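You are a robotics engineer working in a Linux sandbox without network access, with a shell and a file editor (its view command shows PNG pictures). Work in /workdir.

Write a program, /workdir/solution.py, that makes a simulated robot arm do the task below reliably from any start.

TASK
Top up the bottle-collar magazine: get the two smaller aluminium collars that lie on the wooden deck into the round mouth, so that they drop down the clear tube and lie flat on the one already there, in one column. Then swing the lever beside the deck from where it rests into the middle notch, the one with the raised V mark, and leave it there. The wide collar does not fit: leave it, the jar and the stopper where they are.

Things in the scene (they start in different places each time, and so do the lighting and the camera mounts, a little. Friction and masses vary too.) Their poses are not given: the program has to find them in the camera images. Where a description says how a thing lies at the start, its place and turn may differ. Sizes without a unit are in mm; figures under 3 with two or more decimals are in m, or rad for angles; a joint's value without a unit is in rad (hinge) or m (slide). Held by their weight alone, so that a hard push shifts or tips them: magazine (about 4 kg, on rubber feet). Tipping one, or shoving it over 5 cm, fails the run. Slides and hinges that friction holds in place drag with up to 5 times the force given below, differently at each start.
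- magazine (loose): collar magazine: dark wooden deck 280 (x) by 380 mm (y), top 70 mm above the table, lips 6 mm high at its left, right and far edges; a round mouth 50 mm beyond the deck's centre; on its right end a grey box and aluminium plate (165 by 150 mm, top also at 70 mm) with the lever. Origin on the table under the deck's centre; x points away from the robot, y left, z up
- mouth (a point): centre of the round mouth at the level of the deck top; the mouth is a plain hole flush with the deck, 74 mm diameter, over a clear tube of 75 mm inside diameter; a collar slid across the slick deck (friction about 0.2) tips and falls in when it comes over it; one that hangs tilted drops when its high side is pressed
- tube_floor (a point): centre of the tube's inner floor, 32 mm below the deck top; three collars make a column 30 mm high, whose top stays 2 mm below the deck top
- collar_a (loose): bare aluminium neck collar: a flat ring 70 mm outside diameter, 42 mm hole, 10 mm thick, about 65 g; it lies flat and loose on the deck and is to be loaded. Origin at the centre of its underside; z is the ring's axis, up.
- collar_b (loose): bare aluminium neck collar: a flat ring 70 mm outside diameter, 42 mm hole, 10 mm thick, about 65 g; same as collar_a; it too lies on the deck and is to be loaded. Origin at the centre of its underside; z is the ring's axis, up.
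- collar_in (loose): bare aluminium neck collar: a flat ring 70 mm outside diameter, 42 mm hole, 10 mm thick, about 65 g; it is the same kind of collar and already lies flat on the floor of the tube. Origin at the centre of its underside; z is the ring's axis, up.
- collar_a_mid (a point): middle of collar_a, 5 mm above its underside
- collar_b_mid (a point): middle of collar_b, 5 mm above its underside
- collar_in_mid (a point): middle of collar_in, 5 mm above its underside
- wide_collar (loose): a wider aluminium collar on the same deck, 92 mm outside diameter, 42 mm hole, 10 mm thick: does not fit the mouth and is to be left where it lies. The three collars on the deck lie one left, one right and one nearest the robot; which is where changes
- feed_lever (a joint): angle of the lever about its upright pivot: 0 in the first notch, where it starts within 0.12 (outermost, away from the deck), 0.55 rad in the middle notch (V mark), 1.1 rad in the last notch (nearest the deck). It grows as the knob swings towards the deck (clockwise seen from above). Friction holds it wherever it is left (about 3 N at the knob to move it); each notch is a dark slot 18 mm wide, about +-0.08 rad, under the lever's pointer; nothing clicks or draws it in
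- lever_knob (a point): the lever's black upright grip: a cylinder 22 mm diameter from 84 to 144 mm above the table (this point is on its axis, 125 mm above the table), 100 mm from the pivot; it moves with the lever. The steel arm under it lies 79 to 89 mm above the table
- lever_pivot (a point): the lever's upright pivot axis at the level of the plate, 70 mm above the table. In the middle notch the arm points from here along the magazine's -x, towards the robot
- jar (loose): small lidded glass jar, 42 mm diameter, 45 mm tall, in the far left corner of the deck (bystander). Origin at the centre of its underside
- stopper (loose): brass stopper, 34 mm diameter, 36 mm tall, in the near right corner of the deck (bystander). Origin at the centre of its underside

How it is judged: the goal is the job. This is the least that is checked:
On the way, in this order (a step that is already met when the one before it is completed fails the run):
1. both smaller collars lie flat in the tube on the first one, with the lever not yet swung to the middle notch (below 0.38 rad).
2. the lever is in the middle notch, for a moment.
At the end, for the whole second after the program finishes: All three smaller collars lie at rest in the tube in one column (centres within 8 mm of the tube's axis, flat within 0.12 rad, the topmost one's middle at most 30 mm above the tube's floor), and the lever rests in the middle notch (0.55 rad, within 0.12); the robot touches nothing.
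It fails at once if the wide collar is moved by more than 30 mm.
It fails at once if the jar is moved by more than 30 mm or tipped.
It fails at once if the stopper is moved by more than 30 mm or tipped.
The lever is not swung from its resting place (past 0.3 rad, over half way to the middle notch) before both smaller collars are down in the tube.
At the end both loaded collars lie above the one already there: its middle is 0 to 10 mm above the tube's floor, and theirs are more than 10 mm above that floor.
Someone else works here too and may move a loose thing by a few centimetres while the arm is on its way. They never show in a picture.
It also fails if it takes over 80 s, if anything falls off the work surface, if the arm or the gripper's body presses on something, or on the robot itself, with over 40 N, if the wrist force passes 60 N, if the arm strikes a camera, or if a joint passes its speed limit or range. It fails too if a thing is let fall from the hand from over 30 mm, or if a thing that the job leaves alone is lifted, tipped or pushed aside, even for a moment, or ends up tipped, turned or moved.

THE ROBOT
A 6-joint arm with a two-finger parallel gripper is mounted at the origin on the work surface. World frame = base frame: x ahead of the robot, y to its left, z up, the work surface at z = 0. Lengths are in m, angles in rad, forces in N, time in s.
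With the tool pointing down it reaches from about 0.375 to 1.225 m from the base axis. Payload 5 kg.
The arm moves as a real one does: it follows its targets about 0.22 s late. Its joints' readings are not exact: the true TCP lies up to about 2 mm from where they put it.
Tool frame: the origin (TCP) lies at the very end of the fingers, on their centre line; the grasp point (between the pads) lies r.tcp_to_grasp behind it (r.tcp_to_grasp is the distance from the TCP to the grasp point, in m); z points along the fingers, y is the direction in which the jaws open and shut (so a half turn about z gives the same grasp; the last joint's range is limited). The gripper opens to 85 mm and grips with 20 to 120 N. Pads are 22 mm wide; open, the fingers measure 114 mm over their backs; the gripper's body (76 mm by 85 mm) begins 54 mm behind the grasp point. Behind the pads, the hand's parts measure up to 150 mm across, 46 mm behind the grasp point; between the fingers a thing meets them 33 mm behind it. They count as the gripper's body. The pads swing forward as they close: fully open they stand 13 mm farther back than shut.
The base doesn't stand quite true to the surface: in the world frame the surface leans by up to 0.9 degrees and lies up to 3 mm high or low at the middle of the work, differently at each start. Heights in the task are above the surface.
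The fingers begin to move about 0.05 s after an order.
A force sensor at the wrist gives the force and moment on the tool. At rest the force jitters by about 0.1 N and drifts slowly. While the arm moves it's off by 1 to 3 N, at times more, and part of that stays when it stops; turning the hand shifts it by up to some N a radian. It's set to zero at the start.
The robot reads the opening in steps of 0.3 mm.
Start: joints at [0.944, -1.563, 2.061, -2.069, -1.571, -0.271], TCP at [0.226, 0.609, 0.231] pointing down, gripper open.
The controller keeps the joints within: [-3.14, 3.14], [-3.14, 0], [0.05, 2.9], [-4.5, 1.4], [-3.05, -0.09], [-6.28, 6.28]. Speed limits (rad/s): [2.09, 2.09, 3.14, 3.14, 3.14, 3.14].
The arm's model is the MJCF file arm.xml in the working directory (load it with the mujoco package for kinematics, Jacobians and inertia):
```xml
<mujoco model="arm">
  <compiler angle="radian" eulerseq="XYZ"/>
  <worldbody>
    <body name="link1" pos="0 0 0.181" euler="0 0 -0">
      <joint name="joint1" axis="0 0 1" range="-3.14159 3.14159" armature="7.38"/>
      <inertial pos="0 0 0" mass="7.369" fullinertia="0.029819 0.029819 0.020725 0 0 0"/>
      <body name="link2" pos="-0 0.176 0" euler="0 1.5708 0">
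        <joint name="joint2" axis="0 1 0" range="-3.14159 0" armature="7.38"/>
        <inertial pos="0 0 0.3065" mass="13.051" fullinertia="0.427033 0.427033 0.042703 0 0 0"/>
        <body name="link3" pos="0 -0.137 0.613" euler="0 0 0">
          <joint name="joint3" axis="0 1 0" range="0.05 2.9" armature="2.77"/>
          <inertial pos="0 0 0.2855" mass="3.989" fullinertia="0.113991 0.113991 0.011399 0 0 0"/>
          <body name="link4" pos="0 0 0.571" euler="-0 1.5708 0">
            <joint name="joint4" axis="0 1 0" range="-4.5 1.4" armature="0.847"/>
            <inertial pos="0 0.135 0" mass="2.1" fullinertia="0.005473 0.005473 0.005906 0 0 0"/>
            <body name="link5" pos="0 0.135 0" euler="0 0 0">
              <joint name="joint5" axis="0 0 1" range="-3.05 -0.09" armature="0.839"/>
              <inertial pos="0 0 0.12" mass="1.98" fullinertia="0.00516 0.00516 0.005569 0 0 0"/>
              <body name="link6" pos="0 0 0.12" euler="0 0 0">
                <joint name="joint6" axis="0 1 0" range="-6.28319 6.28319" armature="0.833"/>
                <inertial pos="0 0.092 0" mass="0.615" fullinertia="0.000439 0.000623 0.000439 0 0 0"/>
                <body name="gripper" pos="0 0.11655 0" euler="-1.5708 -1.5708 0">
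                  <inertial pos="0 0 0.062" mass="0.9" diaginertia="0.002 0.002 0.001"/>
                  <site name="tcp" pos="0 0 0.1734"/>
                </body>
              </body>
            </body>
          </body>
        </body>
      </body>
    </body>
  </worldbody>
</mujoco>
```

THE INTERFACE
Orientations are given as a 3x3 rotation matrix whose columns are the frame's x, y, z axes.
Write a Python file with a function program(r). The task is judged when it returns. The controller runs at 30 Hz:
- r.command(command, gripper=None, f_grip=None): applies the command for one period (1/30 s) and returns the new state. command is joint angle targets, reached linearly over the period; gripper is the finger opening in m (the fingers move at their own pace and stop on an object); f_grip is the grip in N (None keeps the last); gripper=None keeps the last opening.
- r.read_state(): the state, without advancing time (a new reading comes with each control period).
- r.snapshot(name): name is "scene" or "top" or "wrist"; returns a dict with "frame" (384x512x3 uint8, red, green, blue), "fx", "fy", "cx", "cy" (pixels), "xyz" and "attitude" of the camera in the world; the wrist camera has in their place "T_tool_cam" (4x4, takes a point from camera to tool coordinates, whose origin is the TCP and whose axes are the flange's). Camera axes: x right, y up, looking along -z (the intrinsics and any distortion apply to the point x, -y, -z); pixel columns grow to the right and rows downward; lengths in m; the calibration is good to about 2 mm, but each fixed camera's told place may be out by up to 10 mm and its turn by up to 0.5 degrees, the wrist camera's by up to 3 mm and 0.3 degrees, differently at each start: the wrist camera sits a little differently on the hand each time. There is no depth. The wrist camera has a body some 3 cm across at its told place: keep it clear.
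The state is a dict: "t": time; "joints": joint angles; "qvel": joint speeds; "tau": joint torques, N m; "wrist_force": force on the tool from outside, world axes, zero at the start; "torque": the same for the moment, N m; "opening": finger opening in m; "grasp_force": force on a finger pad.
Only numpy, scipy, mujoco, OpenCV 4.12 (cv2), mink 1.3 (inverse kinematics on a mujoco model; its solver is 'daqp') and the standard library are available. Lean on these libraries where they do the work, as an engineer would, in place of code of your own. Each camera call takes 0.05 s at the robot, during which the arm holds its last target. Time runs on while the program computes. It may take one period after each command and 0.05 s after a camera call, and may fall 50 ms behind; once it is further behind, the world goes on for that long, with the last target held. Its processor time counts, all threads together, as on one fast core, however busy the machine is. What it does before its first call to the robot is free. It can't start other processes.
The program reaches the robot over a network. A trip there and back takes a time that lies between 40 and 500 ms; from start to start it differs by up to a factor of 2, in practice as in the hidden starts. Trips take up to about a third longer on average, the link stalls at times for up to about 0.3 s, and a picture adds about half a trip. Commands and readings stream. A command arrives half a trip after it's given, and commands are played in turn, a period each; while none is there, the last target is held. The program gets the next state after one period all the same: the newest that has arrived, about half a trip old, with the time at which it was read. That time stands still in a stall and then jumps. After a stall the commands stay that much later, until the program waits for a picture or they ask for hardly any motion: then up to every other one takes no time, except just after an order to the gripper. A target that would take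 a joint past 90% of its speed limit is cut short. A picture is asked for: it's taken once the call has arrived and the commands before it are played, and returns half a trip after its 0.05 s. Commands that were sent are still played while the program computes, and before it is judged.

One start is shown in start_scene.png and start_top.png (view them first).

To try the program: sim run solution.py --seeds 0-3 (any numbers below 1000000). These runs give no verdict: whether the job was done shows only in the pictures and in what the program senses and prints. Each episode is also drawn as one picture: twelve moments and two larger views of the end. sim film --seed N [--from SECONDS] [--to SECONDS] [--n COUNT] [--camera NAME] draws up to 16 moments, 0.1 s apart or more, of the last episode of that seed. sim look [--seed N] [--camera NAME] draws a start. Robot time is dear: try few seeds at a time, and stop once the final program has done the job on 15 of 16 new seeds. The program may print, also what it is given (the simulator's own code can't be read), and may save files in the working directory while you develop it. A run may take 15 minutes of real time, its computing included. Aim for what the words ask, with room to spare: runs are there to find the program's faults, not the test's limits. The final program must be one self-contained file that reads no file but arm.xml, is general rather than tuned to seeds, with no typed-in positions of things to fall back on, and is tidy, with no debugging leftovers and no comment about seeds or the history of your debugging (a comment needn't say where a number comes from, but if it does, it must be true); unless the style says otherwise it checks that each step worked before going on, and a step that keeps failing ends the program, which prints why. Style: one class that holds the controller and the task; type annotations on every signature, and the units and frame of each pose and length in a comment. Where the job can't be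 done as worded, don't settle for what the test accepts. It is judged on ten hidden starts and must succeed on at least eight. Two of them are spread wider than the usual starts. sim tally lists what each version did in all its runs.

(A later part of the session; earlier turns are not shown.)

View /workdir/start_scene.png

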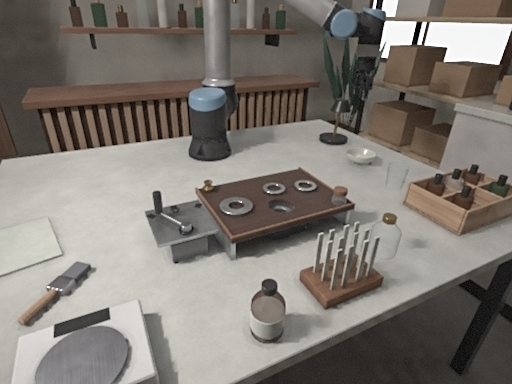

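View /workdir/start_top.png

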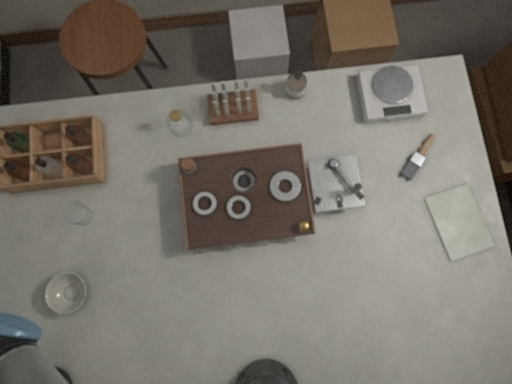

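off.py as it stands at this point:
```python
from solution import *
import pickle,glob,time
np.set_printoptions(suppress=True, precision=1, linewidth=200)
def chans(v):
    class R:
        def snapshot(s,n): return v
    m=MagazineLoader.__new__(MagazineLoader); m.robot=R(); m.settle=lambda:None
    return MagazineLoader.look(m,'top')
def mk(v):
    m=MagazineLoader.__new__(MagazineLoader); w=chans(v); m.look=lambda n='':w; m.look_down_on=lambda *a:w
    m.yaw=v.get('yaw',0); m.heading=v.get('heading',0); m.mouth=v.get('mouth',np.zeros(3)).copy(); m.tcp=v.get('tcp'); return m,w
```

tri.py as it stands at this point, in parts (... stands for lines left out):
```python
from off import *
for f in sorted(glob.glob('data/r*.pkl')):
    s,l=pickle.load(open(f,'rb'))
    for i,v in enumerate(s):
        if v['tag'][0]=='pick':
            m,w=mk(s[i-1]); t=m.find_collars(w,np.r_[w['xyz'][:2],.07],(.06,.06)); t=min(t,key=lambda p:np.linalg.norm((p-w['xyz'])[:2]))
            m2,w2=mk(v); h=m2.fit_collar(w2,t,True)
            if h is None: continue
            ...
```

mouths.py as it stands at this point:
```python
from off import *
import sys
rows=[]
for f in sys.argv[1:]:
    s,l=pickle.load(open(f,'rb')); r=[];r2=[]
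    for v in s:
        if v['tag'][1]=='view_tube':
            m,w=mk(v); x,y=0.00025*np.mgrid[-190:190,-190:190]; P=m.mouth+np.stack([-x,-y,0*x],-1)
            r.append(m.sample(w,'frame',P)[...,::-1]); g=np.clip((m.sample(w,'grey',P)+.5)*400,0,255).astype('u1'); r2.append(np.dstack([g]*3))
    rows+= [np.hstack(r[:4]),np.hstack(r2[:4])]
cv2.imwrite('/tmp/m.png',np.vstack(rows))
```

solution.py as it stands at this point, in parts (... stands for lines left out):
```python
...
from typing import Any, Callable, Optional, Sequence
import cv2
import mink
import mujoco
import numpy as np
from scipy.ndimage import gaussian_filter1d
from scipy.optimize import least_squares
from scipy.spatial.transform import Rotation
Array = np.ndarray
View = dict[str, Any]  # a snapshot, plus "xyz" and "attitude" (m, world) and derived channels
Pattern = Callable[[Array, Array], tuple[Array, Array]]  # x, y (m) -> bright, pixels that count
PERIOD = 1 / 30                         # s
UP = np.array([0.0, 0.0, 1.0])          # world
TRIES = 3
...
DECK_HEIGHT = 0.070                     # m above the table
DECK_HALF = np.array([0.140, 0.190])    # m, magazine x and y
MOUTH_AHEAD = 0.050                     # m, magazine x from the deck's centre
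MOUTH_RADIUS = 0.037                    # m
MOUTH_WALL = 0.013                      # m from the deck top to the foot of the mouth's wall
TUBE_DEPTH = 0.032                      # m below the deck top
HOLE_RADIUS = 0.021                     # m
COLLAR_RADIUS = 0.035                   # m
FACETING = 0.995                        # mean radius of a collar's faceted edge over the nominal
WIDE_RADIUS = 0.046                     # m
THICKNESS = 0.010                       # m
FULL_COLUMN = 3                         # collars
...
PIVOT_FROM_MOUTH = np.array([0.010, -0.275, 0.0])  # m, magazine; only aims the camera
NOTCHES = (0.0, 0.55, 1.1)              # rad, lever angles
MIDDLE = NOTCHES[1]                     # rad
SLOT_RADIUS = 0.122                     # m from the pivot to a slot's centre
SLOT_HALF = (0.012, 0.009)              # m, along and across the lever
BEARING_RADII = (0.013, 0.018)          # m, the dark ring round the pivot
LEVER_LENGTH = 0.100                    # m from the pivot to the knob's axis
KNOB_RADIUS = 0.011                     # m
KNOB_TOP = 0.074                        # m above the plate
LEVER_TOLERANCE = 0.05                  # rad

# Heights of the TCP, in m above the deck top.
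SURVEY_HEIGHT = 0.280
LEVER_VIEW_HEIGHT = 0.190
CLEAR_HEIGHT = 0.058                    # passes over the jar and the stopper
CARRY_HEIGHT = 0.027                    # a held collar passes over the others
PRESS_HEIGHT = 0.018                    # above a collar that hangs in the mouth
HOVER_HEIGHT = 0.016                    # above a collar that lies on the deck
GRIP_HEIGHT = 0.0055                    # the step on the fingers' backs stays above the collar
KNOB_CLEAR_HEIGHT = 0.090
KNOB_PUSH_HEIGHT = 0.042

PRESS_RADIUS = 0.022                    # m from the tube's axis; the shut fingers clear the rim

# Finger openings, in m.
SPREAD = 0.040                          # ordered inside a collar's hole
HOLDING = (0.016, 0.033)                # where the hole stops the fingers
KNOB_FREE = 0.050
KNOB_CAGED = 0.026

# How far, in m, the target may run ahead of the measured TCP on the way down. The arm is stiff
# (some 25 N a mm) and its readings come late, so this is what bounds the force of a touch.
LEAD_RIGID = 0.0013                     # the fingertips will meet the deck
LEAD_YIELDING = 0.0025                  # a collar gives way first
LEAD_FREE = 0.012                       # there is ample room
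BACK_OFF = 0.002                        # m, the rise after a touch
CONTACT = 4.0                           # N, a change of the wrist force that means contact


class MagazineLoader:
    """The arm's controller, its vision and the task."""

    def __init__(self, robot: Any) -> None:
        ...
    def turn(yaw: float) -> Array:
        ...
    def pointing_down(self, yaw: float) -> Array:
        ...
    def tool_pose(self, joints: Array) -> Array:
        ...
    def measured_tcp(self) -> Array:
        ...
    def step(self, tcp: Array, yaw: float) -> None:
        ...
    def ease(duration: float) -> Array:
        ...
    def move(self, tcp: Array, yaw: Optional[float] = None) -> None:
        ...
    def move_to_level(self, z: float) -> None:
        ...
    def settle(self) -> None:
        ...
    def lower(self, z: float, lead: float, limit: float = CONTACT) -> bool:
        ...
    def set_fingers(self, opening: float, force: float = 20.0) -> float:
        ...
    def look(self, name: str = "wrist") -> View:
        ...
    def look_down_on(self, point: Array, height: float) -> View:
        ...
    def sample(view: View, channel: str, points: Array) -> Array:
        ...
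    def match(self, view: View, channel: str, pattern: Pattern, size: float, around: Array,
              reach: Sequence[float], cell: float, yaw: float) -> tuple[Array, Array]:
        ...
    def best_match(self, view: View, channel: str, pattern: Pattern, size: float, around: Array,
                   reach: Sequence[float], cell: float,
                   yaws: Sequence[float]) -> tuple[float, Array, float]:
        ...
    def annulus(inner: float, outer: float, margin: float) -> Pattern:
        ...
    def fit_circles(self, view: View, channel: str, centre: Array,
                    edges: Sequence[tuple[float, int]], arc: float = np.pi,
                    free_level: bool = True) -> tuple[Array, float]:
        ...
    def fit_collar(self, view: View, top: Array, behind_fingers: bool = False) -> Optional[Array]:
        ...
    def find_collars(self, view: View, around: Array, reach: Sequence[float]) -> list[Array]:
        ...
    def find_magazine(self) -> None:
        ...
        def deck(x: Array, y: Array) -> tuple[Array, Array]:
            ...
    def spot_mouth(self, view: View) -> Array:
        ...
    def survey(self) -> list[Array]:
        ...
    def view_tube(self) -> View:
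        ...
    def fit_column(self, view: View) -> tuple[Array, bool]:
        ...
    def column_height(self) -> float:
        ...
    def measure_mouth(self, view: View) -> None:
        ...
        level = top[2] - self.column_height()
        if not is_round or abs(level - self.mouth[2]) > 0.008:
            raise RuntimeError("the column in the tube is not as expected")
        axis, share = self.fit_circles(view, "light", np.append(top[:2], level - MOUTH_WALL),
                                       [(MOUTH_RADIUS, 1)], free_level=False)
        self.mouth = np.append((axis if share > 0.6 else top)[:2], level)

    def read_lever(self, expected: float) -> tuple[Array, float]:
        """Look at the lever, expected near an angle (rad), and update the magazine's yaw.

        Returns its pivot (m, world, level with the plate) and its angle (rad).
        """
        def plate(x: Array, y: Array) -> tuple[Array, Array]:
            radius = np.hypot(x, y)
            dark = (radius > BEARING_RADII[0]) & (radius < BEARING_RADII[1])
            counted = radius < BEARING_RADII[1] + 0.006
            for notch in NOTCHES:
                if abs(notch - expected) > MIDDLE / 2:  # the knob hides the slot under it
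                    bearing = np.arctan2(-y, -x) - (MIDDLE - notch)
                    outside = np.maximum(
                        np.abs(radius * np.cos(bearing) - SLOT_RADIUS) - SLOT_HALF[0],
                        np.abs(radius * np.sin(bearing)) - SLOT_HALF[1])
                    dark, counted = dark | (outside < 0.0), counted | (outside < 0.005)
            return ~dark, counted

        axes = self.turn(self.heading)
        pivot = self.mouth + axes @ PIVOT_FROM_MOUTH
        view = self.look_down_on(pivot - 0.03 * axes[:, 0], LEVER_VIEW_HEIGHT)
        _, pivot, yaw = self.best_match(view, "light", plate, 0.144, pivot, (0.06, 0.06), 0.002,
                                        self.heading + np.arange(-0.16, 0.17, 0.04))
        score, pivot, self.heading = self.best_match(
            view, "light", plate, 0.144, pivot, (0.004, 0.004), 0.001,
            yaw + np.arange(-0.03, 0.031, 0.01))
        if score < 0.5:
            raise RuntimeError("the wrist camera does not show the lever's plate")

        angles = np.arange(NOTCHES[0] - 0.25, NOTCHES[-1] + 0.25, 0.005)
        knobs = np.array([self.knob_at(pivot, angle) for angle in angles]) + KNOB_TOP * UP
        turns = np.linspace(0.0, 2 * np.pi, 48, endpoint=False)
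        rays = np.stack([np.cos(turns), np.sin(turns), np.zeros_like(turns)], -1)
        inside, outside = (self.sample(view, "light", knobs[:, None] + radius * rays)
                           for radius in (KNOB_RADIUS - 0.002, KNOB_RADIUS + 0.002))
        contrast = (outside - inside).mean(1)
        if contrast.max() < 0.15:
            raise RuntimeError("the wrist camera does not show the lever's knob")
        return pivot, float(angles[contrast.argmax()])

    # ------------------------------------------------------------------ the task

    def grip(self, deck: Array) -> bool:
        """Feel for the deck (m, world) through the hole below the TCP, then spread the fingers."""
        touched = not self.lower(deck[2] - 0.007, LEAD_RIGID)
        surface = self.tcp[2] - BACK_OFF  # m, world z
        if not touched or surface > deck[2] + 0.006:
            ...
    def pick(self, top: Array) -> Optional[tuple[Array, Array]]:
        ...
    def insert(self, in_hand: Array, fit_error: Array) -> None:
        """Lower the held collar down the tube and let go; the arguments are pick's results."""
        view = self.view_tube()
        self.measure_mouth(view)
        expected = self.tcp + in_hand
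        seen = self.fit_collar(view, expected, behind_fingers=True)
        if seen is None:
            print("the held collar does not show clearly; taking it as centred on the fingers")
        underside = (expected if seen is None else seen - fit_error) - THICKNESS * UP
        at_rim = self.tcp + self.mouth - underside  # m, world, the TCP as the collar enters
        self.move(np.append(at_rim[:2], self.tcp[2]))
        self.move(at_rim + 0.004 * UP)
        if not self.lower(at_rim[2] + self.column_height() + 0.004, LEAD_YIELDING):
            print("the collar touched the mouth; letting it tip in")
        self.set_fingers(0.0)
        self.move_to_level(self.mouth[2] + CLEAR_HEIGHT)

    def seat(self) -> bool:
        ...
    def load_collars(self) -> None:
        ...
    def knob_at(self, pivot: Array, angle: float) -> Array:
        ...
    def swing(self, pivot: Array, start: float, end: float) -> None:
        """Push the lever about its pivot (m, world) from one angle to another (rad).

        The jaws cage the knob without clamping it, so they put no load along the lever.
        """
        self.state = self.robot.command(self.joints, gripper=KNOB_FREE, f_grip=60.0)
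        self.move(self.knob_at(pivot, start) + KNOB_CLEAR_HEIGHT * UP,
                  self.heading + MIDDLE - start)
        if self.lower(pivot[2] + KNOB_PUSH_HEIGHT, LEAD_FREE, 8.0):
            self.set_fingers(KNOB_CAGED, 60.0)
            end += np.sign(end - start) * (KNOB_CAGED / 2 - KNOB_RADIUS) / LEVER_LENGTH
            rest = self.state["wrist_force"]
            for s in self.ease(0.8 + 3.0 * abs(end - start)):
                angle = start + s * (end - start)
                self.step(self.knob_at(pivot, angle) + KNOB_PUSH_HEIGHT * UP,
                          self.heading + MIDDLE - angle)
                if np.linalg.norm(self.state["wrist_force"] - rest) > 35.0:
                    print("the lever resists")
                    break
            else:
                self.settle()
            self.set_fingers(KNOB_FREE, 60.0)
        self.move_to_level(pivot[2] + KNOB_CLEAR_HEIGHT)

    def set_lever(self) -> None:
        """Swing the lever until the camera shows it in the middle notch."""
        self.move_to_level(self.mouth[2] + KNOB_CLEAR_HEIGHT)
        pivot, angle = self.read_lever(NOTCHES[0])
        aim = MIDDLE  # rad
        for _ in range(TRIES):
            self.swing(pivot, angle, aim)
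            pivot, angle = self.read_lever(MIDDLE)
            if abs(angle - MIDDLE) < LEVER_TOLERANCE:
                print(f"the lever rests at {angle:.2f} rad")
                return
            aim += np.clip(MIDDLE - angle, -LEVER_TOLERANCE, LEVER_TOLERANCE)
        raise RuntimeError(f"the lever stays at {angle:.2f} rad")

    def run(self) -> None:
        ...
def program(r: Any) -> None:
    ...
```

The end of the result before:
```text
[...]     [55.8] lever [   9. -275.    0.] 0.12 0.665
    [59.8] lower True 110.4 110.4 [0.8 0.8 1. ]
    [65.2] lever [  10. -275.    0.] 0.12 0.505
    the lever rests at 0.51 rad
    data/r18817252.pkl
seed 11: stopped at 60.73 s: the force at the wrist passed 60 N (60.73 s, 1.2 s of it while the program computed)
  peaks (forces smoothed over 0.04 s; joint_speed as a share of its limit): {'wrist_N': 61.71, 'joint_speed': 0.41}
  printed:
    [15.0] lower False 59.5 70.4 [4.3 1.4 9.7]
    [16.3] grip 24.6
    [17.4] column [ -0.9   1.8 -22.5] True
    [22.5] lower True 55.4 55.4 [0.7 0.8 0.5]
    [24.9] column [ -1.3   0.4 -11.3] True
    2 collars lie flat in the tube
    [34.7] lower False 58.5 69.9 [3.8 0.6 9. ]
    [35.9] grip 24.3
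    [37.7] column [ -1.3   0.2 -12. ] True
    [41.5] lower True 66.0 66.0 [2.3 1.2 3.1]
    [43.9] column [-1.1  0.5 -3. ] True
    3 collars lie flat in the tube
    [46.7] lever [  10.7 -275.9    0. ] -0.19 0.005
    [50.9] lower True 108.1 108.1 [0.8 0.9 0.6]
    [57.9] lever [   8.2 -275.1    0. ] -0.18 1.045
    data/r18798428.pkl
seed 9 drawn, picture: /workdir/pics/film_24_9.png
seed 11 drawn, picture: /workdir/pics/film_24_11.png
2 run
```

```bash
cd /workdir; cat > lev.py <<'E'
from off import *
ims=[]
for f in sorted(glob.glob('data/r*.pkl')):
    s,l=pickle.load(open(f,'rb'))
    for v in s:
        if v['tag'][1]=='read_lever': ims.append(cv2.resize(v['frame'][10:210,170:350,::-1],None,fx=1.5,fy=1.5,interpolation=cv2.INTER_CUBIC)); cv2.putText(ims[-1],f[6:-4],(5,15),0,.5,(0,0,255))
ims=ims[-30:]
while len(ims)%6: ims.append(ims[0]*0)
cv2.imwrite('/tmp/m.png',np.vstack([np.hstack(ims[i:i+6]) for i in range(0,len(ims),6)]))
E
python lev.py
```

View /tmp/m.png

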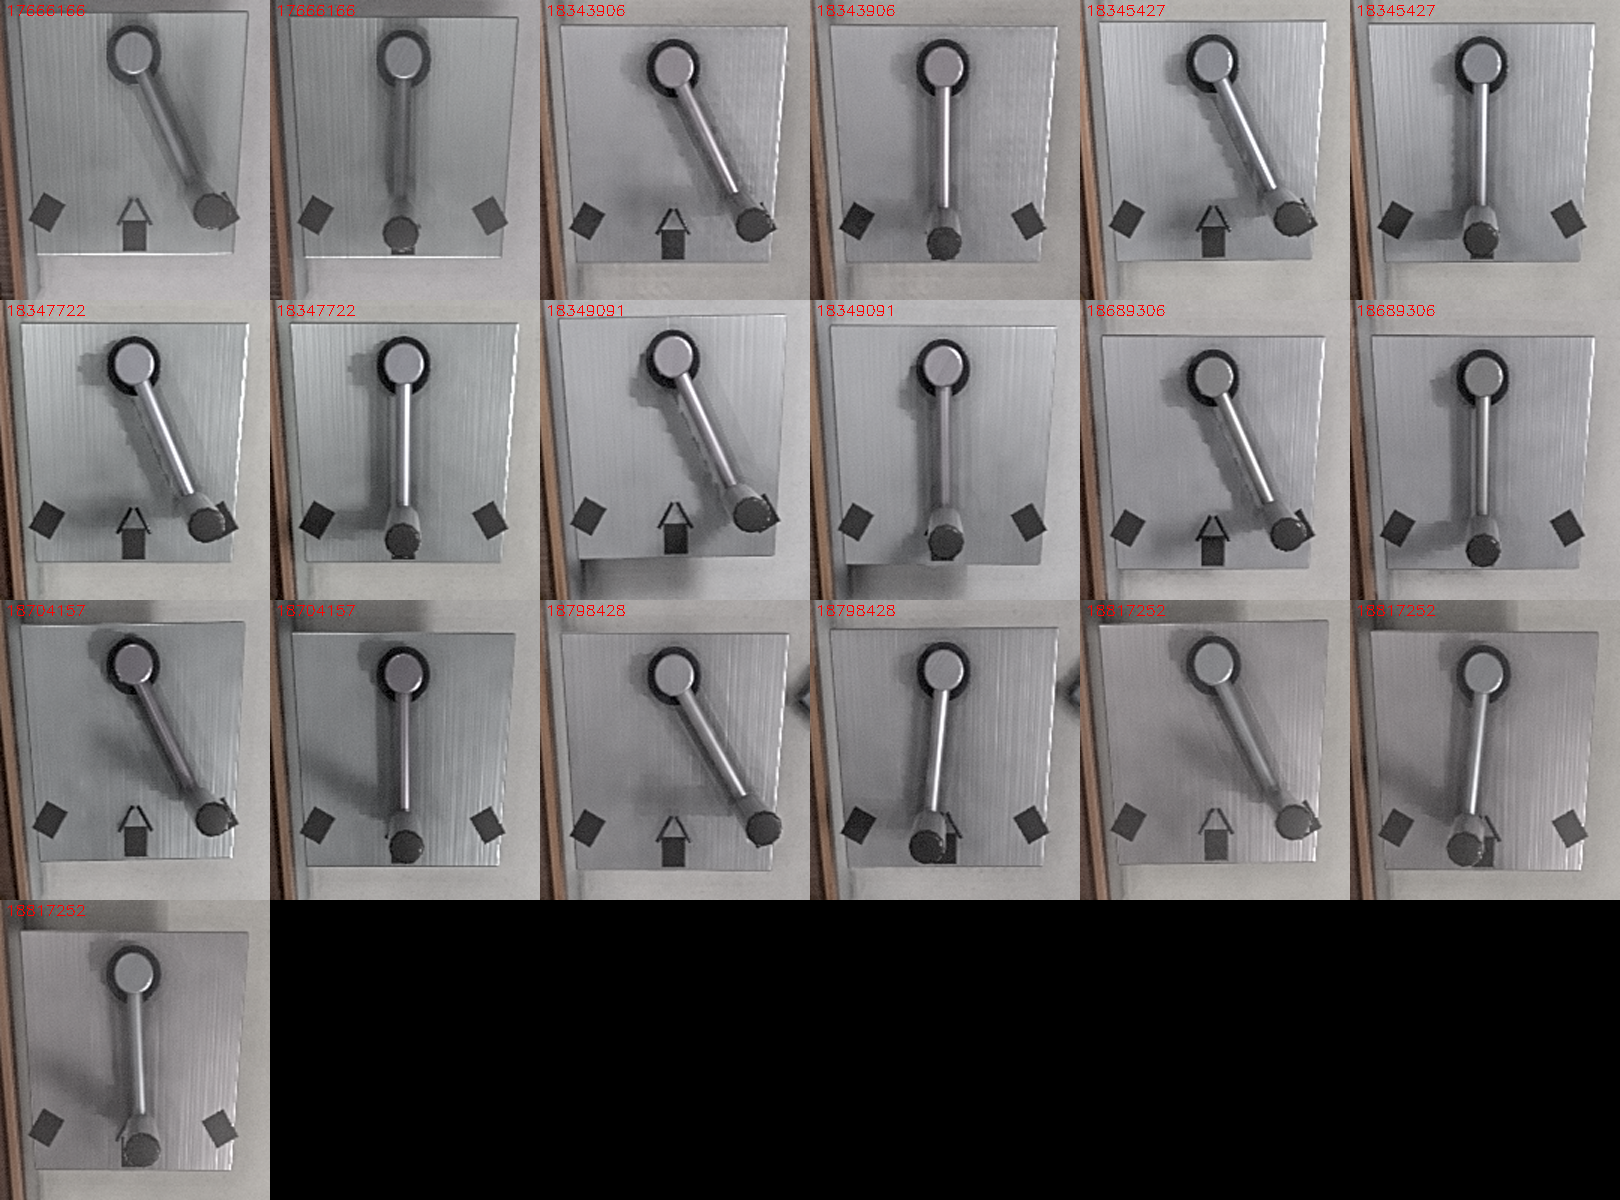

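```bash
cd /workdir; python - <<'E'
s=open('solution.py').read()
def rep(a,b):
    global s
    assert a in s,a; s=s.replace(a,b,1)
def cut(a,b,new):
    global s
    i=s.index(a); j=s.index(b,i); s=s[:i]+new+s[j:]
cut("\n        angles = np.arange(NOTCHES[0]","    # ------------------------------------------------------------------ the task",'''        return pivot, self.lever_angle(view, pivot)

    def lever_angle(self, view: View, pivot: Array) -> float:
        """The lever's angle (rad) about its pivot (m, world).

        The arm's edges give it roughly and so tell the knob from the equally dark slots; the
        outline of the knob's top gives it exactly.
        """
        angles = np.arange(NOTCHES[0] - 0.3, NOTCHES[-1] + 0.3, 0.005)
        spokes = np.array([self.knob_at(pivot, angle) for angle in angles]) - pivot
        along = np.linspace(0.35, 0.75, 30)[:, None, None]
        across = self.sample(view, "light", pivot + ARM_HEIGHT * UP + along * spokes).mean(0)
        edges = gaussian_filter1d(np.abs(np.gradient(across)), 16.0, mode="constant")

        turns = np.linspace(0.0, 2 * np.pi, 48, endpoint=False)
        rays = np.stack([np.cos(turns), np.sin(turns), np.zeros_like(turns)], -1)
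        tops = (pivot + KNOB_TOP * UP + spokes)[:, None]
        inside, outside = (self.sample(view, "light", tops + radius * rays)
                           for radius in (KNOB_RADIUS - 0.002, KNOB_RADIUS + 0.002))
        outline = np.tanh((outside - inside) / 0.3).mean(1)
        outline[np.abs(angles - angles[edges.argmax()]) > 0.12] = 0.0
        if outline.max() < 0.25:
            raise RuntimeError("the wrist camera does not show the lever's knob")
        return float(angles[outline.argmax()])

''')
rep("KNOB_RADIUS =","ARM_HEIGHT = 0.014                      # m above the plate, the arm's middle\nKNOB_RADIUS =")
rep("KNOB_CLEAR_HEIGHT = 0.090\nKNOB_PUSH_HEIGHT = 0.042","KNOB_CLEAR_HEIGHT = 0.082\nKNOB_PAST_HEIGHT = 0.065                # the open fingertips are past the knob's top\nKNOB_PUSH_HEIGHT = 0.045")
rep("LEAD_YIELDING = 0.0025                  # a collar gives way first\nLEAD_FREE = 0.012                       # there is ample room\n","LEAD_USUAL = 0.0025                     # a touch is unlikely, or a collar gives way first\n")
s=s.replace("LEAD_YIELDING","LEAD_USUAL")
rep('''        if self.lower(pivot[2] + KNOB_PUSH_HEIGHT, LEAD_FREE, 8.0):
''','''        if self.lower(pivot[2] + KNOB_PAST_HEIGHT, LEAD_USUAL):
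            self.move_to_level(pivot[2] + KNOB_PUSH_HEIGHT)
''')
open('solution.py','w').write(s)
E
cat > lev2.py <<'E'
from off import *
import sys
for f in sorted(glob.glob('data/r*.pkl')):
    s,l=pickle.load(open(f,'rb')); k=0
    for v in s:
        if v['tag'][1]=='read_lever':
            m,w=mk(v); L={}
            def tr(fr,ev,a):
                if ev=='return' and fr.f_code.co_name in('lever_angle','read_lever'): L.update(fr.f_locals)
            sys.setprofile(tr); p,a=m.read_lever(MIDDLE if k else 0.); sys.setprofile(None); k+=1
            e,an=L['edges'],L['angles']; c=an[e.argmax()]
            print(f,f"plate {L['score']:.2f} arm {c:.3f} knob {a:.3f} outline {L['outline'].max():.2f} rival edge {e[abs(an-c)>.3].max()/e.max():.2f}")
E
python lev2.py; python -c "
from off import *
for f in ('18798428','18817252','18704157'):
    s,l=pickle.load(open(f'data/r{f}.pkl','rb')); l[:,1:7]*=1e3
    k=(l[:,3]<119)&(l[:,3]>105)&(l[:,0]>50)&(l[:,0]<57); print(l[k][::10,[0,1,2,3,7,8,9]])"
```

```text
data/r17666166.pkl plate 0.76 arm 0.090 knob 0.095 outline 0.75 rival edge 0.28
data/r17666166.pkl plate 0.76 arm 0.495 knob 0.570 outline 0.70 rival edge 0.67
data/r18343906.pkl plate 0.78 arm 0.045 knob 0.075 outline 0.85 rival edge 0.18
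data/r18343906.pkl plate 0.80 arm 0.515 knob 0.550 outline 0.92 rival edge 0.13
data/r18345427.pkl plate 0.75 arm 0.055 knob 0.060 outline 0.90 rival edge 0.18
data/r18345427.pkl plate 0.78 arm 0.530 knob 0.560 outline 0.93 rival edge 0.20
data/r18347722.pkl plate 0.73 arm 0.085 knob 0.140 outline 0.70 rival edge 0.13
data/r18347722.pkl plate 0.76 arm 0.520 knob 0.560 outline 0.93 rival edge 0.18
data/r18349091.pkl plate 0.69 arm 0.080 knob 0.085 outline 0.76 rival edge 0.17
data/r18349091.pkl plate 0.75 arm 0.550 knob 0.535 outline 0.95 rival edge 0.49
data/r18689306.pkl plate 0.78 arm 0.080 knob 0.075 outline 0.78 rival edge 0.15
data/r18689306.pkl plate 0.78 arm 0.550 knob 0.560 outline 0.97 rival edge 0.21
data/r18704157.pkl plate 0.74 arm 0.125 knob 0.075 outline 0.96 rival edge 0.26
data/r18704157.pkl plate 0.70 arm 0.525 knob 0.530 outline 0.96 rival edge 0.23
data/r18798428.pkl plate 0.76 arm -0.015 knob 0.010 outline 0.99 rival edge 0.25
data/r18798428.pkl plate 0.74 arm 0.625 knob 0.675 outline 0.67 rival edge 0.19
data/r18817252.pkl plate 0.71 arm 0.115 knob 0.080 outline 0.76 rival edge 0.22
data/r18817252.pkl plate 0.64 arm 0.630 knob 0.675 outline 0.69 rival edge 0.18
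data/r18817252.pkl plate 0.65 arm 0.480 knob 0.505 outline 0.76 rival edge 0.24
[[  50.1  495.4 -378.9  118.4   -1.3    1.     0.6]
 [  50.5  495.4 -378.9  108.1   -1.4    0.9    0.3]
 [  50.8  495.4 -378.9  108.1   -2.4    0.8    0.4]
 [  51.5  495.3 -378.6  108.1   -2.1    0.7    0.4]
 [  51.8  494.2 -375.2  108.1   -2.     0.5   -0.1]
 [  52.1  491.8 -366.8  108.1    4.2   -7.5   -7.8]
 [  52.5  489.7 -353.9  108.1    2.1   -8.6   -8.2]
 [  52.8  489.4 -338.9  108.1   -0.4   -9.5   -8.3]
 [  53.1  491.  -325.2  108.1   -3.5   -9.    -8.5]
 [  53.5  493.3 -315.8  108.1   -7.2   -8.    -6.7]
 [  53.6  494.7 -311.4  108.1   -6.6   -7.6   -7.3]
 [  56.   494.9 -310.8  108.2   -2.     2.5    0.2]]
[[  50.   523.1 -247.4  110.4   -1.7   -2.1   -0.3]
 [  50.4  518.8 -239.5  110.4    6.1   -9.8   -9. ]
 [  50.7  513.8 -227.1  110.4    1.9  -12.1   -7.3]
 [  51.   510.2 -213.2  110.4   -1.8  -14.5   -6. ]
 [  51.4  508.9 -201.3  110.4   -6.   -14.2   -4.5]
 [  51.7  508.7 -194.5  110.4   -7.8  -14.4   -3.1]
 [  52.   508.8 -192.8  110.4   -9.   -13.9   -3.5]]
[[  51.6  409.5 -129.6  118.6    2.9    0.3    0.5]
 [  51.9  409.5 -129.6  113.3    2.3   -0.3    0.1]
 [  52.6  409.5 -129.5  113.3   -0.8    4.6    5.6]
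 [  53.   408.7 -127.7  113.3    0.3    2.6    4. ]
 [  53.3  406.3 -120.5  113.3    2.9   -1.1    0.2]
 [  53.6  403.5 -108.6  113.3    5.4  -10.1   -4.9]
 [  53.9  402.1  -95.6  113.3    1.8  -12.8   -2.8]
 [  54.3  402.1  -85.9  113.3   -0.3  -11.9    0.5]
 [  54.6  402.5  -81.8  113.3   -1.   -12.7    1.4]
 [  56.8  402.5  -81.5  118.3    3.8   -2.3   -0.1]]
```

```bash
cd /workdir; python - <<'E'
s=open('solution.py').read()
def rep(a,b):
    global s
    assert a in s,a; s=s.replace(a,b,1)
rep('16.0, mode="constant")','20.0, mode="constant")')
rep("angles[edges.argmax()]) > 0.12]","angles[(edges * outline).argmax()]) > 0.06]")
open('solution.py','w').write(s)
E
python lev2.py | awk '{print $7,$9}' | tr '\n' ';'; echo; awk 'length>100' solution.py; cat solution.py
```

```text
0.095 0.75;0.570 0.70;0.075 0.85;0.550 0.92;0.060 0.90;0.560 0.93;0.140 0.70;0.560 0.93;0.085 0.76;0.535 0.95;0.075 0.78;0.560 0.97;0.075 0.96;0.530 0.96;0.010 0.99;0.675 0.67;0.080 0.76;0.675 0.69;0.505 0.76;
"""Load two collars into the magazine's tube, then set its lever to the middle notch.

Each collar is held from inside its hole, so the fingers stay clear of its neighbours and can
follow it down the tube. Collar and mouth are both measured with the wrist camera straight above
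them and the hand turned alike, so the camera's mounting error drops out of their difference.

Lengths are in m, angles in rad, forces in N and times in s. Frames:
  world     the robot's base: x ahead, y left, z up
  magazine  the world turned about z by the magazine's yaw; its origin is named where it is used
  tool      origin at the TCP, z along the fingers, y along the jaws' travel
A yaw is a turn about the world's z; the hand's yaw is that of the tool's x axis.
"""
from typing import Any, Callable, Optional, Sequence

import cv2
import mink
import mujoco
import numpy as np
from scipy.ndimage import gaussian_filter1d
from scipy.optimize import least_squares
from scipy.spatial.transform import Rotation

Array = np.ndarray
View = dict[str, Any]  # a snapshot, plus "xyz" and "attitude" (m, world) and derived channels
Pattern = Callable[[Array, Array], tuple[Array, Array]]  # x, y (m) -> bright, pixels that count

PERIOD = 1 / 30                         # s
UP = np.array([0.0, 0.0, 1.0])          # world
TRIES = 3

# The magazine and the collars.
DECK_HEIGHT = 0.070                     # m above the table
DECK_HALF = np.array([0.140, 0.190])    # m, magazine x and y
MOUTH_AHEAD = 0.050                     # m, magazine x from the deck's centre
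MOUTH_RADIUS = 0.037                    # m
MOUTH_WALL = 0.013                      # m from the deck top to the foot of the mouth's wall
TUBE_DEPTH = 0.032                      # m below the deck top
HOLE_RADIUS = 0.021                     # m
COLLAR_RADIUS = 0.035                   # m
FACETING = 0.995                        # mean radius of a collar's faceted edge over the nominal
WIDE_RADIUS = 0.046                     # m
THICKNESS = 0.010                       # m
FULL_COLUMN = 3                         # collars

# The lever.
PIVOT_FROM_MOUTH = np.array([0.010, -0.275, 0.0])  # m, magazine; only aims the camera
NOTCHES = (0.0, 0.55, 1.1)              # rad, lever angles
MIDDLE = NOTCHES[1]                     # rad
SLOT_RADIUS = 0.122                     # m from the pivot to a slot's centre
SLOT_HALF = (0.012, 0.009)              # m, along and across the lever
BEARING_RADII = (0.013, 0.018)          # m, the dark ring round the pivot
LEVER_LENGTH = 0.100                    # m from the pivot to the knob's axis
ARM_HEIGHT = 0.014                      # m above the plate, the arm's middle
KNOB_RADIUS = 0.011                     # m
KNOB_TOP = 0.074                        # m above the plate
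LEVER_TOLERANCE = 0.05                  # rad

# Heights of the TCP, in m above the deck top.
SURVEY_HEIGHT = 0.280
LEVER_VIEW_HEIGHT = 0.190
CLEAR_HEIGHT = 0.058                    # passes over the jar and the stopper
CARRY_HEIGHT = 0.027                    # a held collar passes over the others
PRESS_HEIGHT = 0.018                    # above a collar that hangs in the mouth
HOVER_HEIGHT = 0.016                    # above a collar that lies on the deck
GRIP_HEIGHT = 0.0055                    # the step on the fingers' backs stays above the collar
KNOB_CLEAR_HEIGHT = 0.082
KNOB_PAST_HEIGHT = 0.065                # the open fingertips are past the knob's top
KNOB_PUSH_HEIGHT = 0.045

PRESS_RADIUS = 0.022                    # m from the tube's axis; the shut fingers clear the rim

# Finger openings, in m.
SPREAD = 0.040                          # ordered inside a collar's hole
HOLDING = (0.016, 0.033)                # where the hole stops the fingers
KNOB_FREE = 0.050
KNOB_CAGED = 0.026

# How far, in m, the target may run ahead of the measured TCP on the way down. The arm is stiff
# (some 25 N a mm) and its readings come late, so this is what bounds the force of a touch.
LEAD_RIGID = 0.0013                     # the fingertips will meet the deck
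LEAD_USUAL = 0.0025                     # a touch is unlikely, or a collar gives way first
BACK_OFF = 0.002                        # m, the rise after a touch
CONTACT = 4.0                           # N, a change of the wrist force that means contact


class MagazineLoader:
    """The arm's controller, its vision and the task."""

    def __init__(self, robot: Any) -> None:
        self.robot = robot
        self.model = mink.Configuration(mujoco.MjModel.from_xml_path("arm.xml"))
        self.tcp_task = mink.FrameTask("tcp", "site", position_cost=1.0, orientation_cost=1.0)
        self.state = robot.read_state()
        self.joints = np.array(self.state["joints"])        # rad, last target
        start = self.tool_pose(self.joints)
        self.tcp = start[:3, 3]                             # m, world, last target
        self.yaw = np.arctan2(start[1, 0], start[0, 0])     # rad, world, last target
        self.camera = robot.snapshot("wrist")["T_tool_cam"][:3, 3]  # m, tool
        self.heading = 0.0                                  # rad, world, the magazine's yaw
        self.mouth = np.zeros(3)                            # m, world, level with the deck top
        self.count = 1                                      # collars in the tube

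    # ------------------------------------------------------------------ motion

    @staticmethod
    def turn(yaw: float) -> Array:
        """Rotation by yaw (rad) about the world's z."""
        return Rotation.from_euler("z", yaw).as_matrix()

    def pointing_down(self, yaw: float) -> Array:
        """The tool's orientation in the world for a hand yaw (rad)."""
        return self.turn(yaw) @ np.diag([1.0, -1.0, -1.0])

    def tool_pose(self, joints: Array) -> Array:
        """The tool's 4x4 pose (m, world) at the given joint angles (rad)."""
        self.model.update(joints)
        return self.model.get_transform_frame_to_world("tcp", "site").as_matrix()

    def measured_tcp(self) -> Array:
        """The TCP (m, world) in the newest state."""
        return self.tool_pose(self.state["joints"])[:3, 3]

    def step(self, tcp: Array, yaw: float) -> None:
        """Command one period towards a TCP (m, world) and a hand yaw (rad)."""
        self.model.update(self.joints)
        self.tcp_task.set_target(mink.SE3.from_rotation_and_translation(
            mink.SO3.from_matrix(self.pointing_down(yaw)), tcp))
        for _ in range(2):
            velocity = mink.solve_ik(self.model, [self.tcp_task], PERIOD, "daqp", 1e-9)
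            self.model.integrate_inplace(velocity, PERIOD)
        self.joints, self.tcp, self.yaw = self.model.q.copy(), tcp, yaw
        self.state = self.robot.command(self.joints)

    @staticmethod
    def ease(duration: float) -> Array:
        """Minimum-jerk progress from 0 to 1, one value a period, over a duration (s)."""
        t = np.linspace(0.0, 1.0, int(duration / PERIOD) + 1)[1:]
        return t ** 3 * (10 - 15 * t + 6 * t ** 2)

    def move(self, tcp: Array, yaw: Optional[float] = None) -> None:
        """Move in a straight line to a TCP (m, world) and a hand yaw (rad)."""
        origin, origin_yaw = self.tcp, self.yaw
        shift, twist = tcp - origin, 0.0 if yaw is None else yaw - origin_yaw
        distance = np.linalg.norm(shift)
        for s in self.ease(max(0.3, 2.5 * np.sqrt(distance), distance / 0.22, abs(twist) / 0.8)):
            self.step(origin + s * shift, origin_yaw + s * twist)

    def move_to_level(self, z: float) -> None:
        """Move the TCP straight up or down to z (m, world)."""
        self.move(np.append(self.tcp[:2], z))

    def settle(self) -> None:
        """Hold the target until the arm has caught up with it."""
        for _ in range(int(1.5 / PERIOD)):
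            self.state = self.robot.command(self.joints)
            if np.linalg.norm(self.measured_tcp() - self.tcp) < 0.0002:
                return

    def lower(self, z: float, lead: float, limit: float = CONTACT) -> bool:
        """Lower the TCP to z (m, world), the target at most a lead (m) below the measured TCP.

        If the wrist force rises by more than the limit (N), back off and return False.
        """
        self.settle()
        rest = self.state["wrist_force"][2]
        for _ in range(int(15.0 / PERIOD)):
            reached = self.measured_tcp()[2]
            if self.state["wrist_force"][2] - rest > limit:
                self.step(np.append(self.tcp[:2], reached + BACK_OFF), self.yaw)
                self.settle()
                return False
            if reached < z + 0.0005:
                return True
            target = max(z, reached - lead, self.tcp[2] - lead / 8)
            self.step(np.append(self.tcp[:2], target), self.yaw)
        raise RuntimeError("the arm does not follow its target down")

    def set_fingers(self, opening: float, force: float = 20.0) -> float:
        """Order an opening (m) with a force (N); return the opening (m) the fingers stop at."""
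        self.state = self.robot.command(self.joints, gripper=opening, f_grip=force)
        readings = [self.state]
        while self.state["t"] - readings[0]["t"] < 1.5:
            self.state = self.robot.command(self.joints)
            readings.append(self.state)
            older = [s["opening"] for s in readings if s["t"] < self.state["t"] - 0.15]
            now = self.state["opening"]
            stopped = older and abs(now - older[-1]) < 0.0004 < abs(now - readings[0]["opening"])
            if stopped or abs(now - opening) < 0.001:
                break
        return self.state["opening"]

    # ------------------------------------------------------------------ vision

    def look(self, name: str = "wrist") -> View:
        """Take a picture at rest and add the camera's pose (m, world) and the channels used."""
        self.settle()
        view = dict(self.robot.snapshot(name))
        if name == "wrist":
            pose = self.tool_pose(self.joints) @ view["T_tool_cam"]
            view["xyz"], view["attitude"] = pose[:3, 3], pose[:3, :3]
        red, green, blue = cv2.split(np.log(view["frame"].astype(np.float32) + 10.0))
        view["light"] = green
        view["grey"] = blue - red                    # low on wood, however it is lit
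        view["metal"] = 2.0 * blue - 1.5 * red       # high where it is both bright and grey
        return view

    def look_down_on(self, point: Array, height: float) -> View:
        """Look with the camera straight over a point (m, world), the TCP a height (m) above it."""
        inset = np.array([0.005, 0.0, 0.0])  # m, tool; keeps a rim clear of the picture's top
        offset = self.pointing_down(self.heading) @ (self.camera - inset)
        self.move(point + np.array([-offset[0], -offset[1], height]), self.heading)
        return self.look()

    @staticmethod
    def sample(view: View, channel: str, points: Array) -> Array:
        """A channel's values at a grid of points (m, world)."""
        x, y, z = np.moveaxis((points - view["xyz"]) @ view["attitude"], -1, 0)
        columns = (view["cx"] - view["fx"] * x / z).astype(np.float32)
        rows = (view["cy"] + view["fy"] * y / z).astype(np.float32)
        return cv2.remap(view[channel], columns, rows, cv2.INTER_LINEAR,
                         borderMode=cv2.BORDER_REPLICATE)

    def match(self, view: View, channel: str, pattern: Pattern, size: float, around: Array,
              reach: Sequence[float], cell: float, yaw: float) -> tuple[Array, Array]:
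        """Correlate a flat pattern, turned by yaw (rad), with the level plane through `around`.

        The pattern spans +-size (m) and is tried within +-reach (m, along its own x and y) of
        `around` (m, world) in steps of cell (m). Returns the scores and their places (m, world).
        """
        n = round(size / cell)
        bright, counted = pattern(*(cell * np.mgrid[-n:n + 1, -n:n + 1]))
        nx, ny = (n + round(r / cell) for r in reach)
        x, y = cell * np.mgrid[-nx:nx + 1, -ny:ny + 1]
        points = around + np.stack([x, y, np.zeros_like(x)], -1) @ self.turn(yaw).T
        image = self.sample(view, channel, points)
        scores = cv2.matchTemplate(image - image.mean(), bright.astype(np.float32),
                                   cv2.TM_CCOEFF_NORMED, mask=counted.astype(np.float32))
        return np.where(np.abs(scores) <= 1.0, scores, 0.0), points[n:-n, n:-n]

    def best_match(self, view: View, channel: str, pattern: Pattern, size: float, around: Array,
                   reach: Sequence[float], cell: float,
                   yaws: Sequence[float]) -> tuple[float, Array, float]:
        """As match, over several yaws: the best score, its place (m, world) and its yaw (rad)."""
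        found = []
        for yaw in yaws:
            scores, places = self.match(view, channel, pattern, size, around, reach, cell, yaw)
            best = np.unravel_index(scores.argmax(), scores.shape)
            found.append((float(scores[best]), places[best], yaw))
        return max(found, key=lambda candidate: candidate[0])

    @staticmethod
    def annulus(inner: float, outer: float, margin: float) -> Pattern:
        """A bright ring of the given radii (m) with a dark margin (m) round it."""
        return lambda x, y: ((np.hypot(x, y) >= inner) & (np.hypot(x, y) < outer),
                             np.hypot(x, y) < outer + margin)

    def fit_circles(self, view: View, channel: str, centre: Array,
                    edges: Sequence[tuple[float, int]], arc: float = np.pi,
                    free_level: bool = True) -> tuple[Array, float]:
        """Fit level concentric circles to the edges seen near a centre (m, world).

        Each edge is a radius (m) and the sign of the channel's outward change. Only the part
        within +-arc (rad) of the hand's yaw is used. With free_level the circles' apparent size
        gives their height. Returns the centre (m, world) and the share of edge points that fit.
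        """
        angles = self.yaw + np.linspace(-arc, arc, 90, endpoint=False)
        rays = np.stack([np.cos(angles), np.sin(angles), np.zeros_like(angles)], -1)
        radii, signs = np.repeat(edges, len(rays), axis=0).T
        signs -= signs.mean()  # blur widens a bright ring at both edges; one edge can't show it
        for window in (0.005, 0.003, 0.0015):  # m, searched on each side of a circle
            steps = np.arange(-window - 0.001, window + 0.001, 0.0001)
            points = []
            for radius, sign in edges:
                profiles = self.sample(view, channel,
                                       centre + rays[:, None] * (radius + steps)[:, None])
                slopes = sign * gaussian_filter1d(profiles, 4.0, axis=1, order=1)[:, 10:-10]
                points.append(rays[:, :2] * (radius + steps[10 + slopes.argmax(1)])[:, None])
< truncated lines 279-305 >
... * UP, reach, 0.002, self.heading)
            for radius in (COLLAR_RADIUS, WIDE_RADIUS))
        small[wide > small] = 0.0
        small[np.linalg.norm((places - self.mouth)[..., :2], axis=-1) < 0.025] = 0.0
        tops = []
        while small.max() > 0.55:
            place = places[np.unravel_index(small.argmax(), small.shape)]
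            small[np.linalg.norm(places - place, axis=-1) < 0.05] = 0.0
            tops.append(self.fit_collar(view, place))
        return [top for top in tops
                if top is not None and abs(top[2] - around[2] - THICKNESS) < 0.015]

    def find_magazine(self) -> None:
        """Get the magazine's rough pose from the top camera."""
        def deck(x: Array, y: Array) -> tuple[Array, Array]:
            outside = np.maximum(np.abs(x) - DECK_HALF[0], np.abs(y) - DECK_HALF[1])
            return outside > 0.0, np.abs(outside) < 0.035

        view = self.look("top")
        sight = -view["attitude"][:, 2]
        middle = view["xyz"] + sight * (DECK_HEIGHT - view["xyz"][2]) / sight[2]
        _, centre, yaw = self.best_match(view, "metal", deck, 0.23, middle, (0.32, 0.42), 0.012,
                                         np.arange(-0.7, 0.71, 0.1))
        score, centre, self.heading = self.best_match(
            view, "metal", deck, 0.23, centre, (0.02, 0.02), 0.004,
            yaw + np.arange(-0.08, 0.09, 0.02))
        if score < 0.5:
            raise RuntimeError("the top camera does not show the deck")
        self.mouth = centre + MOUTH_AHEAD * self.turn(self.heading)[:, 0]

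    def spot_mouth(self, view: View) -> Array:
        """The mouth's rough centre (m, world): the disc without wood near its last known place."""
        score, place, _ = self.best_match(view, "grey", self.annulus(0.0, MOUTH_RADIUS, 0.008),
                                          0.046, self.mouth, (0.06, 0.06), 0.002, [self.heading])
        if score < 0.5:
            raise RuntimeError("the wrist camera does not show the mouth")
        return place

    def survey(self) -> list[Array]:
        """Look over the whole deck; return the small collars' top-face centres (m, world)."""
        view = self.look_down_on(self.mouth, SURVEY_HEIGHT)
        self.mouth = self.spot_mouth(view)
        centre = self.mouth - MOUTH_AHEAD * self.turn(self.heading)[:, 0]
        tops = self.find_collars(view, centre, DECK_HALF - 0.015)
        return sorted(tops, key=lambda top: np.linalg.norm(top - self.mouth))

    def view_tube(self) -> View:
        """Look straight down the tube from the carrying height, following it if it was moved."""
        for _ in range(TRIES):
            view = self.look_down_on(self.mouth, CARRY_HEIGHT)
            aimed, self.mouth = self.mouth, self.spot_mouth(view)
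            if np.linalg.norm(self.mouth - aimed) < 0.008:
                return view
        raise RuntimeError("the mouth does not stay in one place")

    def fit_column(self, view: View) -> tuple[Array, bool]:
        """The uppermost collar in the mouth: its top-face centre (m, world) and if it looks round.

        Only its outer edge is fitted, since the lower collars show through its hole.
        """
        _, rough, _ = self.best_match(
            view, "metal", self.annulus(HOLE_RADIUS, COLLAR_RADIUS, 0.002), 0.038,
            self.mouth - MOUTH_WALL * UP, (0.016, 0.016), 0.001, [self.heading])
        top, share = self.fit_circles(view, "metal", rough, [(FACETING * COLLAR_RADIUS, -1)])
        return top, share > 0.7

    def column_height(self) -> float:
        """The top of the column in the tube, in m above the deck top (so negative)."""
        return self.count * THICKNESS - TUBE_DEPTH

    def measure_mouth(self, view: View) -> None:
        """Measure the mouth exactly: its level from the column, its axis from its wall's foot."""
        top, is_round = self.fit_column(view)
        level = top[2] - self.column_height()
        if not is_round or abs(level - self.mouth[2]) > 0.008:
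            raise RuntimeError("the column in the tube is not as expected")
        axis, share = self.fit_circles(view, "light", np.append(top[:2], level - MOUTH_WALL),
                                       [(MOUTH_RADIUS, 1)], free_level=False)
        self.mouth = np.append((axis if share > 0.6 else top)[:2], level)

    def read_lever(self, expected: float) -> tuple[Array, float]:
        """Look at the lever, expected near an angle (rad), and update the magazine's yaw.

        Returns its pivot (m, world, level with the plate) and its angle (rad).
        """
        def plate(x: Array, y: Array) -> tuple[Array, Array]:
            radius = np.hypot(x, y)
            dark = (radius > BEARING_RADII[0]) & (radius < BEARING_RADII[1])
            counted = radius < BEARING_RADII[1] + 0.006
            for notch in NOTCHES:
                if abs(notch - expected) > MIDDLE / 2:  # the knob hides the slot under it
                    bearing = np.arctan2(-y, -x) - (MIDDLE - notch)
                    outside = np.maximum(
                        np.abs(radius * np.cos(bearing) - SLOT_RADIUS) - SLOT_HALF[0],
                        np.abs(radius * np.sin(bearing)) - SLOT_HALF[1])
                    dark, counted = dark | (outside < 0.0), counted | (outside < 0.005)
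            return ~dark, counted

        axes = self.turn(self.heading)
        pivot = self.mouth + axes @ PIVOT_FROM_MOUTH
        view = self.look_down_on(pivot - 0.03 * axes[:, 0], LEVER_VIEW_HEIGHT)
        _, pivot, yaw = self.best_match(view, "light", plate, 0.144, pivot, (0.06, 0.06), 0.002,
                                        self.heading + np.arange(-0.16, 0.17, 0.04))
        score, pivot, self.heading = self.best_match(
            view, "light", plate, 0.144, pivot, (0.004, 0.004), 0.001,
            yaw + np.arange(-0.03, 0.031, 0.01))
        if score < 0.5:
            raise RuntimeError("the wrist camera does not show the lever's plate")
        return pivot, self.lever_angle(view, pivot)

    def lever_angle(self, view: View, pivot: Array) -> float:
        """The lever's angle (rad) about its pivot (m, world).

        The arm's edges give it roughly and so tell the knob from the equally dark slots; the
        outline of the knob's top gives it exactly.
        """
        angles = np.arange(NOTCHES[0] - 0.3, NOTCHES[-1] + 0.3, 0.005)
        spokes = np.array([self.knob_at(pivot, angle) for angle in angles]) - pivot
        along = np.linspace(0.35, 0.75, 30)[:, None, None]
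        across = self.sample(view, "light", pivot + ARM_HEIGHT * UP + along * spokes).mean(0)
        edges = gaussian_filter1d(np.abs(np.gradient(across)), 20.0, mode="constant")

        turns = np.linspace(0.0, 2 * np.pi, 48, endpoint=False)
        rays = np.stack([np.cos(turns), np.sin(turns), np.zeros_like(turns)], -1)
        tops = (pivot + KNOB_TOP * UP + spokes)[:, None]
        inside, outside = (self.sample(view, "light", tops + radius * rays)
                           for radius in (KNOB_RADIUS - 0.002, KNOB_RADIUS + 0.002))
        outline = np.tanh((outside - inside) / 0.3).mean(1)
        outline[np.abs(angles - angles[(edges * outline).argmax()]) > 0.06] = 0.0
        if outline.max() < 0.25:
            raise RuntimeError("the wrist camera does not show the lever's knob")
        return float(angles[outline.argmax()])

    # ------------------------------------------------------------------ the task

    def grip(self, deck: Array) -> bool:
        """Feel for the deck (m, world) through the hole below the TCP, then spread the fingers."""
        touched = not self.lower(deck[2] - 0.007, LEAD_RIGID)
        surface = self.tcp[2] - BACK_OFF  # m, world z
        if not touched or surface > deck[2] + 0.006:
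            print("the fingertips did not meet the deck inside the collar's hole")
            return False
        self.move_to_level(surface + GRIP_HEIGHT)
        self.settle()
        if not HOLDING[0] < self.set_fingers(SPREAD) < HOLDING[1]:
            print("the fingers did not stop against the collar")
            return False
        return True

    def pick(self, top: Array) -> Optional[tuple[Array, Array]]:
        """Take up the collar whose top-face centre was last seen at `top` (m, world).

        Returns that centre relative to the TCP and the error that a fit behind the fingers
        makes in it (both m, world axes), or None if the hand stays empty.
        """
        deck = top - THICKNESS * UP
        for _ in range(TRIES):
            tops = self.find_collars(self.look_down_on(deck, CLEAR_HEIGHT), deck, (0.06, 0.06))
            if not tops:
                return None
            top = min(tops, key=lambda candidate: np.linalg.norm(candidate - deck))
            aimed, deck = deck, top - THICKNESS * UP
            if np.linalg.norm((deck - aimed)[:2]) < 0.012:
                break
        self.move(deck + CLEAR_HEIGHT * UP)
        self.move(deck + HOVER_HEIGHT * UP)
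        seen = self.fit_collar(self.look(), top, behind_fingers=True)
        if seen is None or np.linalg.norm(seen - top) > 0.003:
            print("the collar is no longer under the fingers")
        elif self.grip(deck):
            in_hand = top - self.tcp
            if self.count == 1:
                self.mouth[2] = deck[2]  # the best level known until the mouth is measured
            self.move_to_level(deck[2] + CARRY_HEIGHT)
            return in_hand, seen - top
        self.set_fingers(0.0)
        self.move_to_level(deck[2] + CLEAR_HEIGHT)
        return None

    def insert(self, in_hand: Array, fit_error: Array) -> None:
        """Lower the held collar down the tube and let go; the arguments are pick's results."""
        view = self.view_tube()
        self.measure_mouth(view)
        expected = self.tcp + in_hand
        seen = self.fit_collar(view, expected, behind_fingers=True)
        if seen is None:
            print("the held collar does not show clearly; taking it as centred on the fingers")
        underside = (expected if seen is None else seen - fit_error) - THICKNESS * UP
        at_rim = self.tcp + self.mouth - underside  # m, world, the TCP as the collar enters
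        self.move(np.append(at_rim[:2], self.tcp[2]))
        self.move(at_rim + 0.004 * UP)
        if not self.lower(at_rim[2] + self.column_height() + 0.004, LEAD_USUAL):
            print("the collar touched the mouth; letting it tip in")
        self.set_fingers(0.0)
        self.move_to_level(self.mouth[2] + CLEAR_HEIGHT)

    def seat(self) -> bool:
        """Whether one more collar now lies flat on the column; presses down one that hangs."""
        column = self.mouth[2] + self.column_height()  # m, world z
        for _ in range(TRIES):
            top, is_round = self.fit_column(self.look_down_on(self.mouth, CLEAR_HEIGHT))
            if is_round and top[2] < column + 1.4 * THICKNESS:
                return top[2] > column + 0.5 * THICKNESS
            print("the collar hangs in the mouth; pressing its high side")
            lean = np.append((top - self.mouth)[:2], 0.0)  # towards where it rests on the rim
            spot = self.mouth + PRESS_RADIUS * lean / np.linalg.norm(lean)
            self.move(spot + CLEAR_HEIGHT * UP)
            self.move(spot + PRESS_HEIGHT * UP)
            self.lower(max(column + THICKNESS + 0.002, self.mouth[2] - 0.004), LEAD_USUAL, 8.0)
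            self.move_to_level(self.mouth[2] + CLEAR_HEIGHT)
        raise RuntimeError("a collar stays hanging in the mouth")

    def load_collars(self) -> None:
        """Bring the small collars from the deck until the column is complete."""
        tops: list[Array] = []  # m, world
        failures = 0
        while self.count < FULL_COLUMN:
            if failures > TRIES:
                raise RuntimeError("could not bring both collars into the tube")
            tops = tops or self.survey()
            grip = self.pick(tops.pop(0)) if tops else None
            if grip is not None:
                self.insert(*grip)
            if grip is not None and self.seat():
                self.count += 1
                print(f"{self.count} collars lie flat in the tube")
            else:
                print("no collar was loaded; looking over the deck again")
                tops, failures = [], failures + 1

    def knob_at(self, pivot: Array, angle: float) -> Array:
        """The knob's axis at a lever angle (rad), level with the pivot (both m, world)."""
        return pivot - LEVER_LENGTH * self.turn(self.heading + MIDDLE - angle)[:, 0]

    def swing(self, pivot: Array, start: float, end: float) -> None:
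        """Push the lever about its pivot (m, world) from one angle to another (rad).

        The jaws cage the knob without clamping it, so they put no load along the lever.
        """
        self.state = self.robot.command(self.joints, gripper=KNOB_FREE, f_grip=60.0)
        self.move(self.knob_at(pivot, start) + KNOB_CLEAR_HEIGHT * UP,
                  self.heading + MIDDLE - start)
        if self.lower(pivot[2] + KNOB_PAST_HEIGHT, LEAD_USUAL):
            self.move_to_level(pivot[2] + KNOB_PUSH_HEIGHT)
            self.set_fingers(KNOB_CAGED, 60.0)
            end += np.sign(end - start) * (KNOB_CAGED / 2 - KNOB_RADIUS) / LEVER_LENGTH
            rest = self.state["wrist_force"]
            for s in self.ease(0.8 + 3.0 * abs(end - start)):
                angle = start + s * (end - start)
                self.step(self.knob_at(pivot, angle) + KNOB_PUSH_HEIGHT * UP,
                          self.heading + MIDDLE - angle)
                if np.linalg.norm(self.state["wrist_force"] - rest) > 35.0:
                    print("the lever resists")
                    break
            else:
                self.settle()
            self.set_fingers(KNOB_FREE, 60.0)
        self.move_to_level(pivot[2] + KNOB_CLEAR_HEIGHT)

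    def set_lever(self) -> None:
        """Swing the lever until the camera shows it in the middle notch."""
        self.move_to_level(self.mouth[2] + KNOB_CLEAR_HEIGHT)
        pivot, angle = self.read_lever(NOTCHES[0])
        aim = MIDDLE  # rad
        for _ in range(TRIES):
            self.swing(pivot, angle, aim)
            pivot, angle = self.read_lever(MIDDLE)
            if abs(angle - MIDDLE) < LEVER_TOLERANCE:
                print(f"the lever rests at {angle:.2f} rad")
                return
            aim += np.clip(MIDDLE - angle, -LEVER_TOLERANCE, LEVER_TOLERANCE)
        raise RuntimeError(f"the lever stays at {angle:.2f} rad")

    def run(self) -> None:
        """Do the whole job, or print why it was given up."""
        try:
            self.state = self.robot.command(self.joints, gripper=0.0, f_grip=20.0)
            self.find_magazine()
            self.load_collars()
            self.set_lever()
        except RuntimeError as reason:
            print(f"giving up: {reason}")


def program(r: Any) -> None:
    """Entry point."""
    MagazineLoader(r).run()
```

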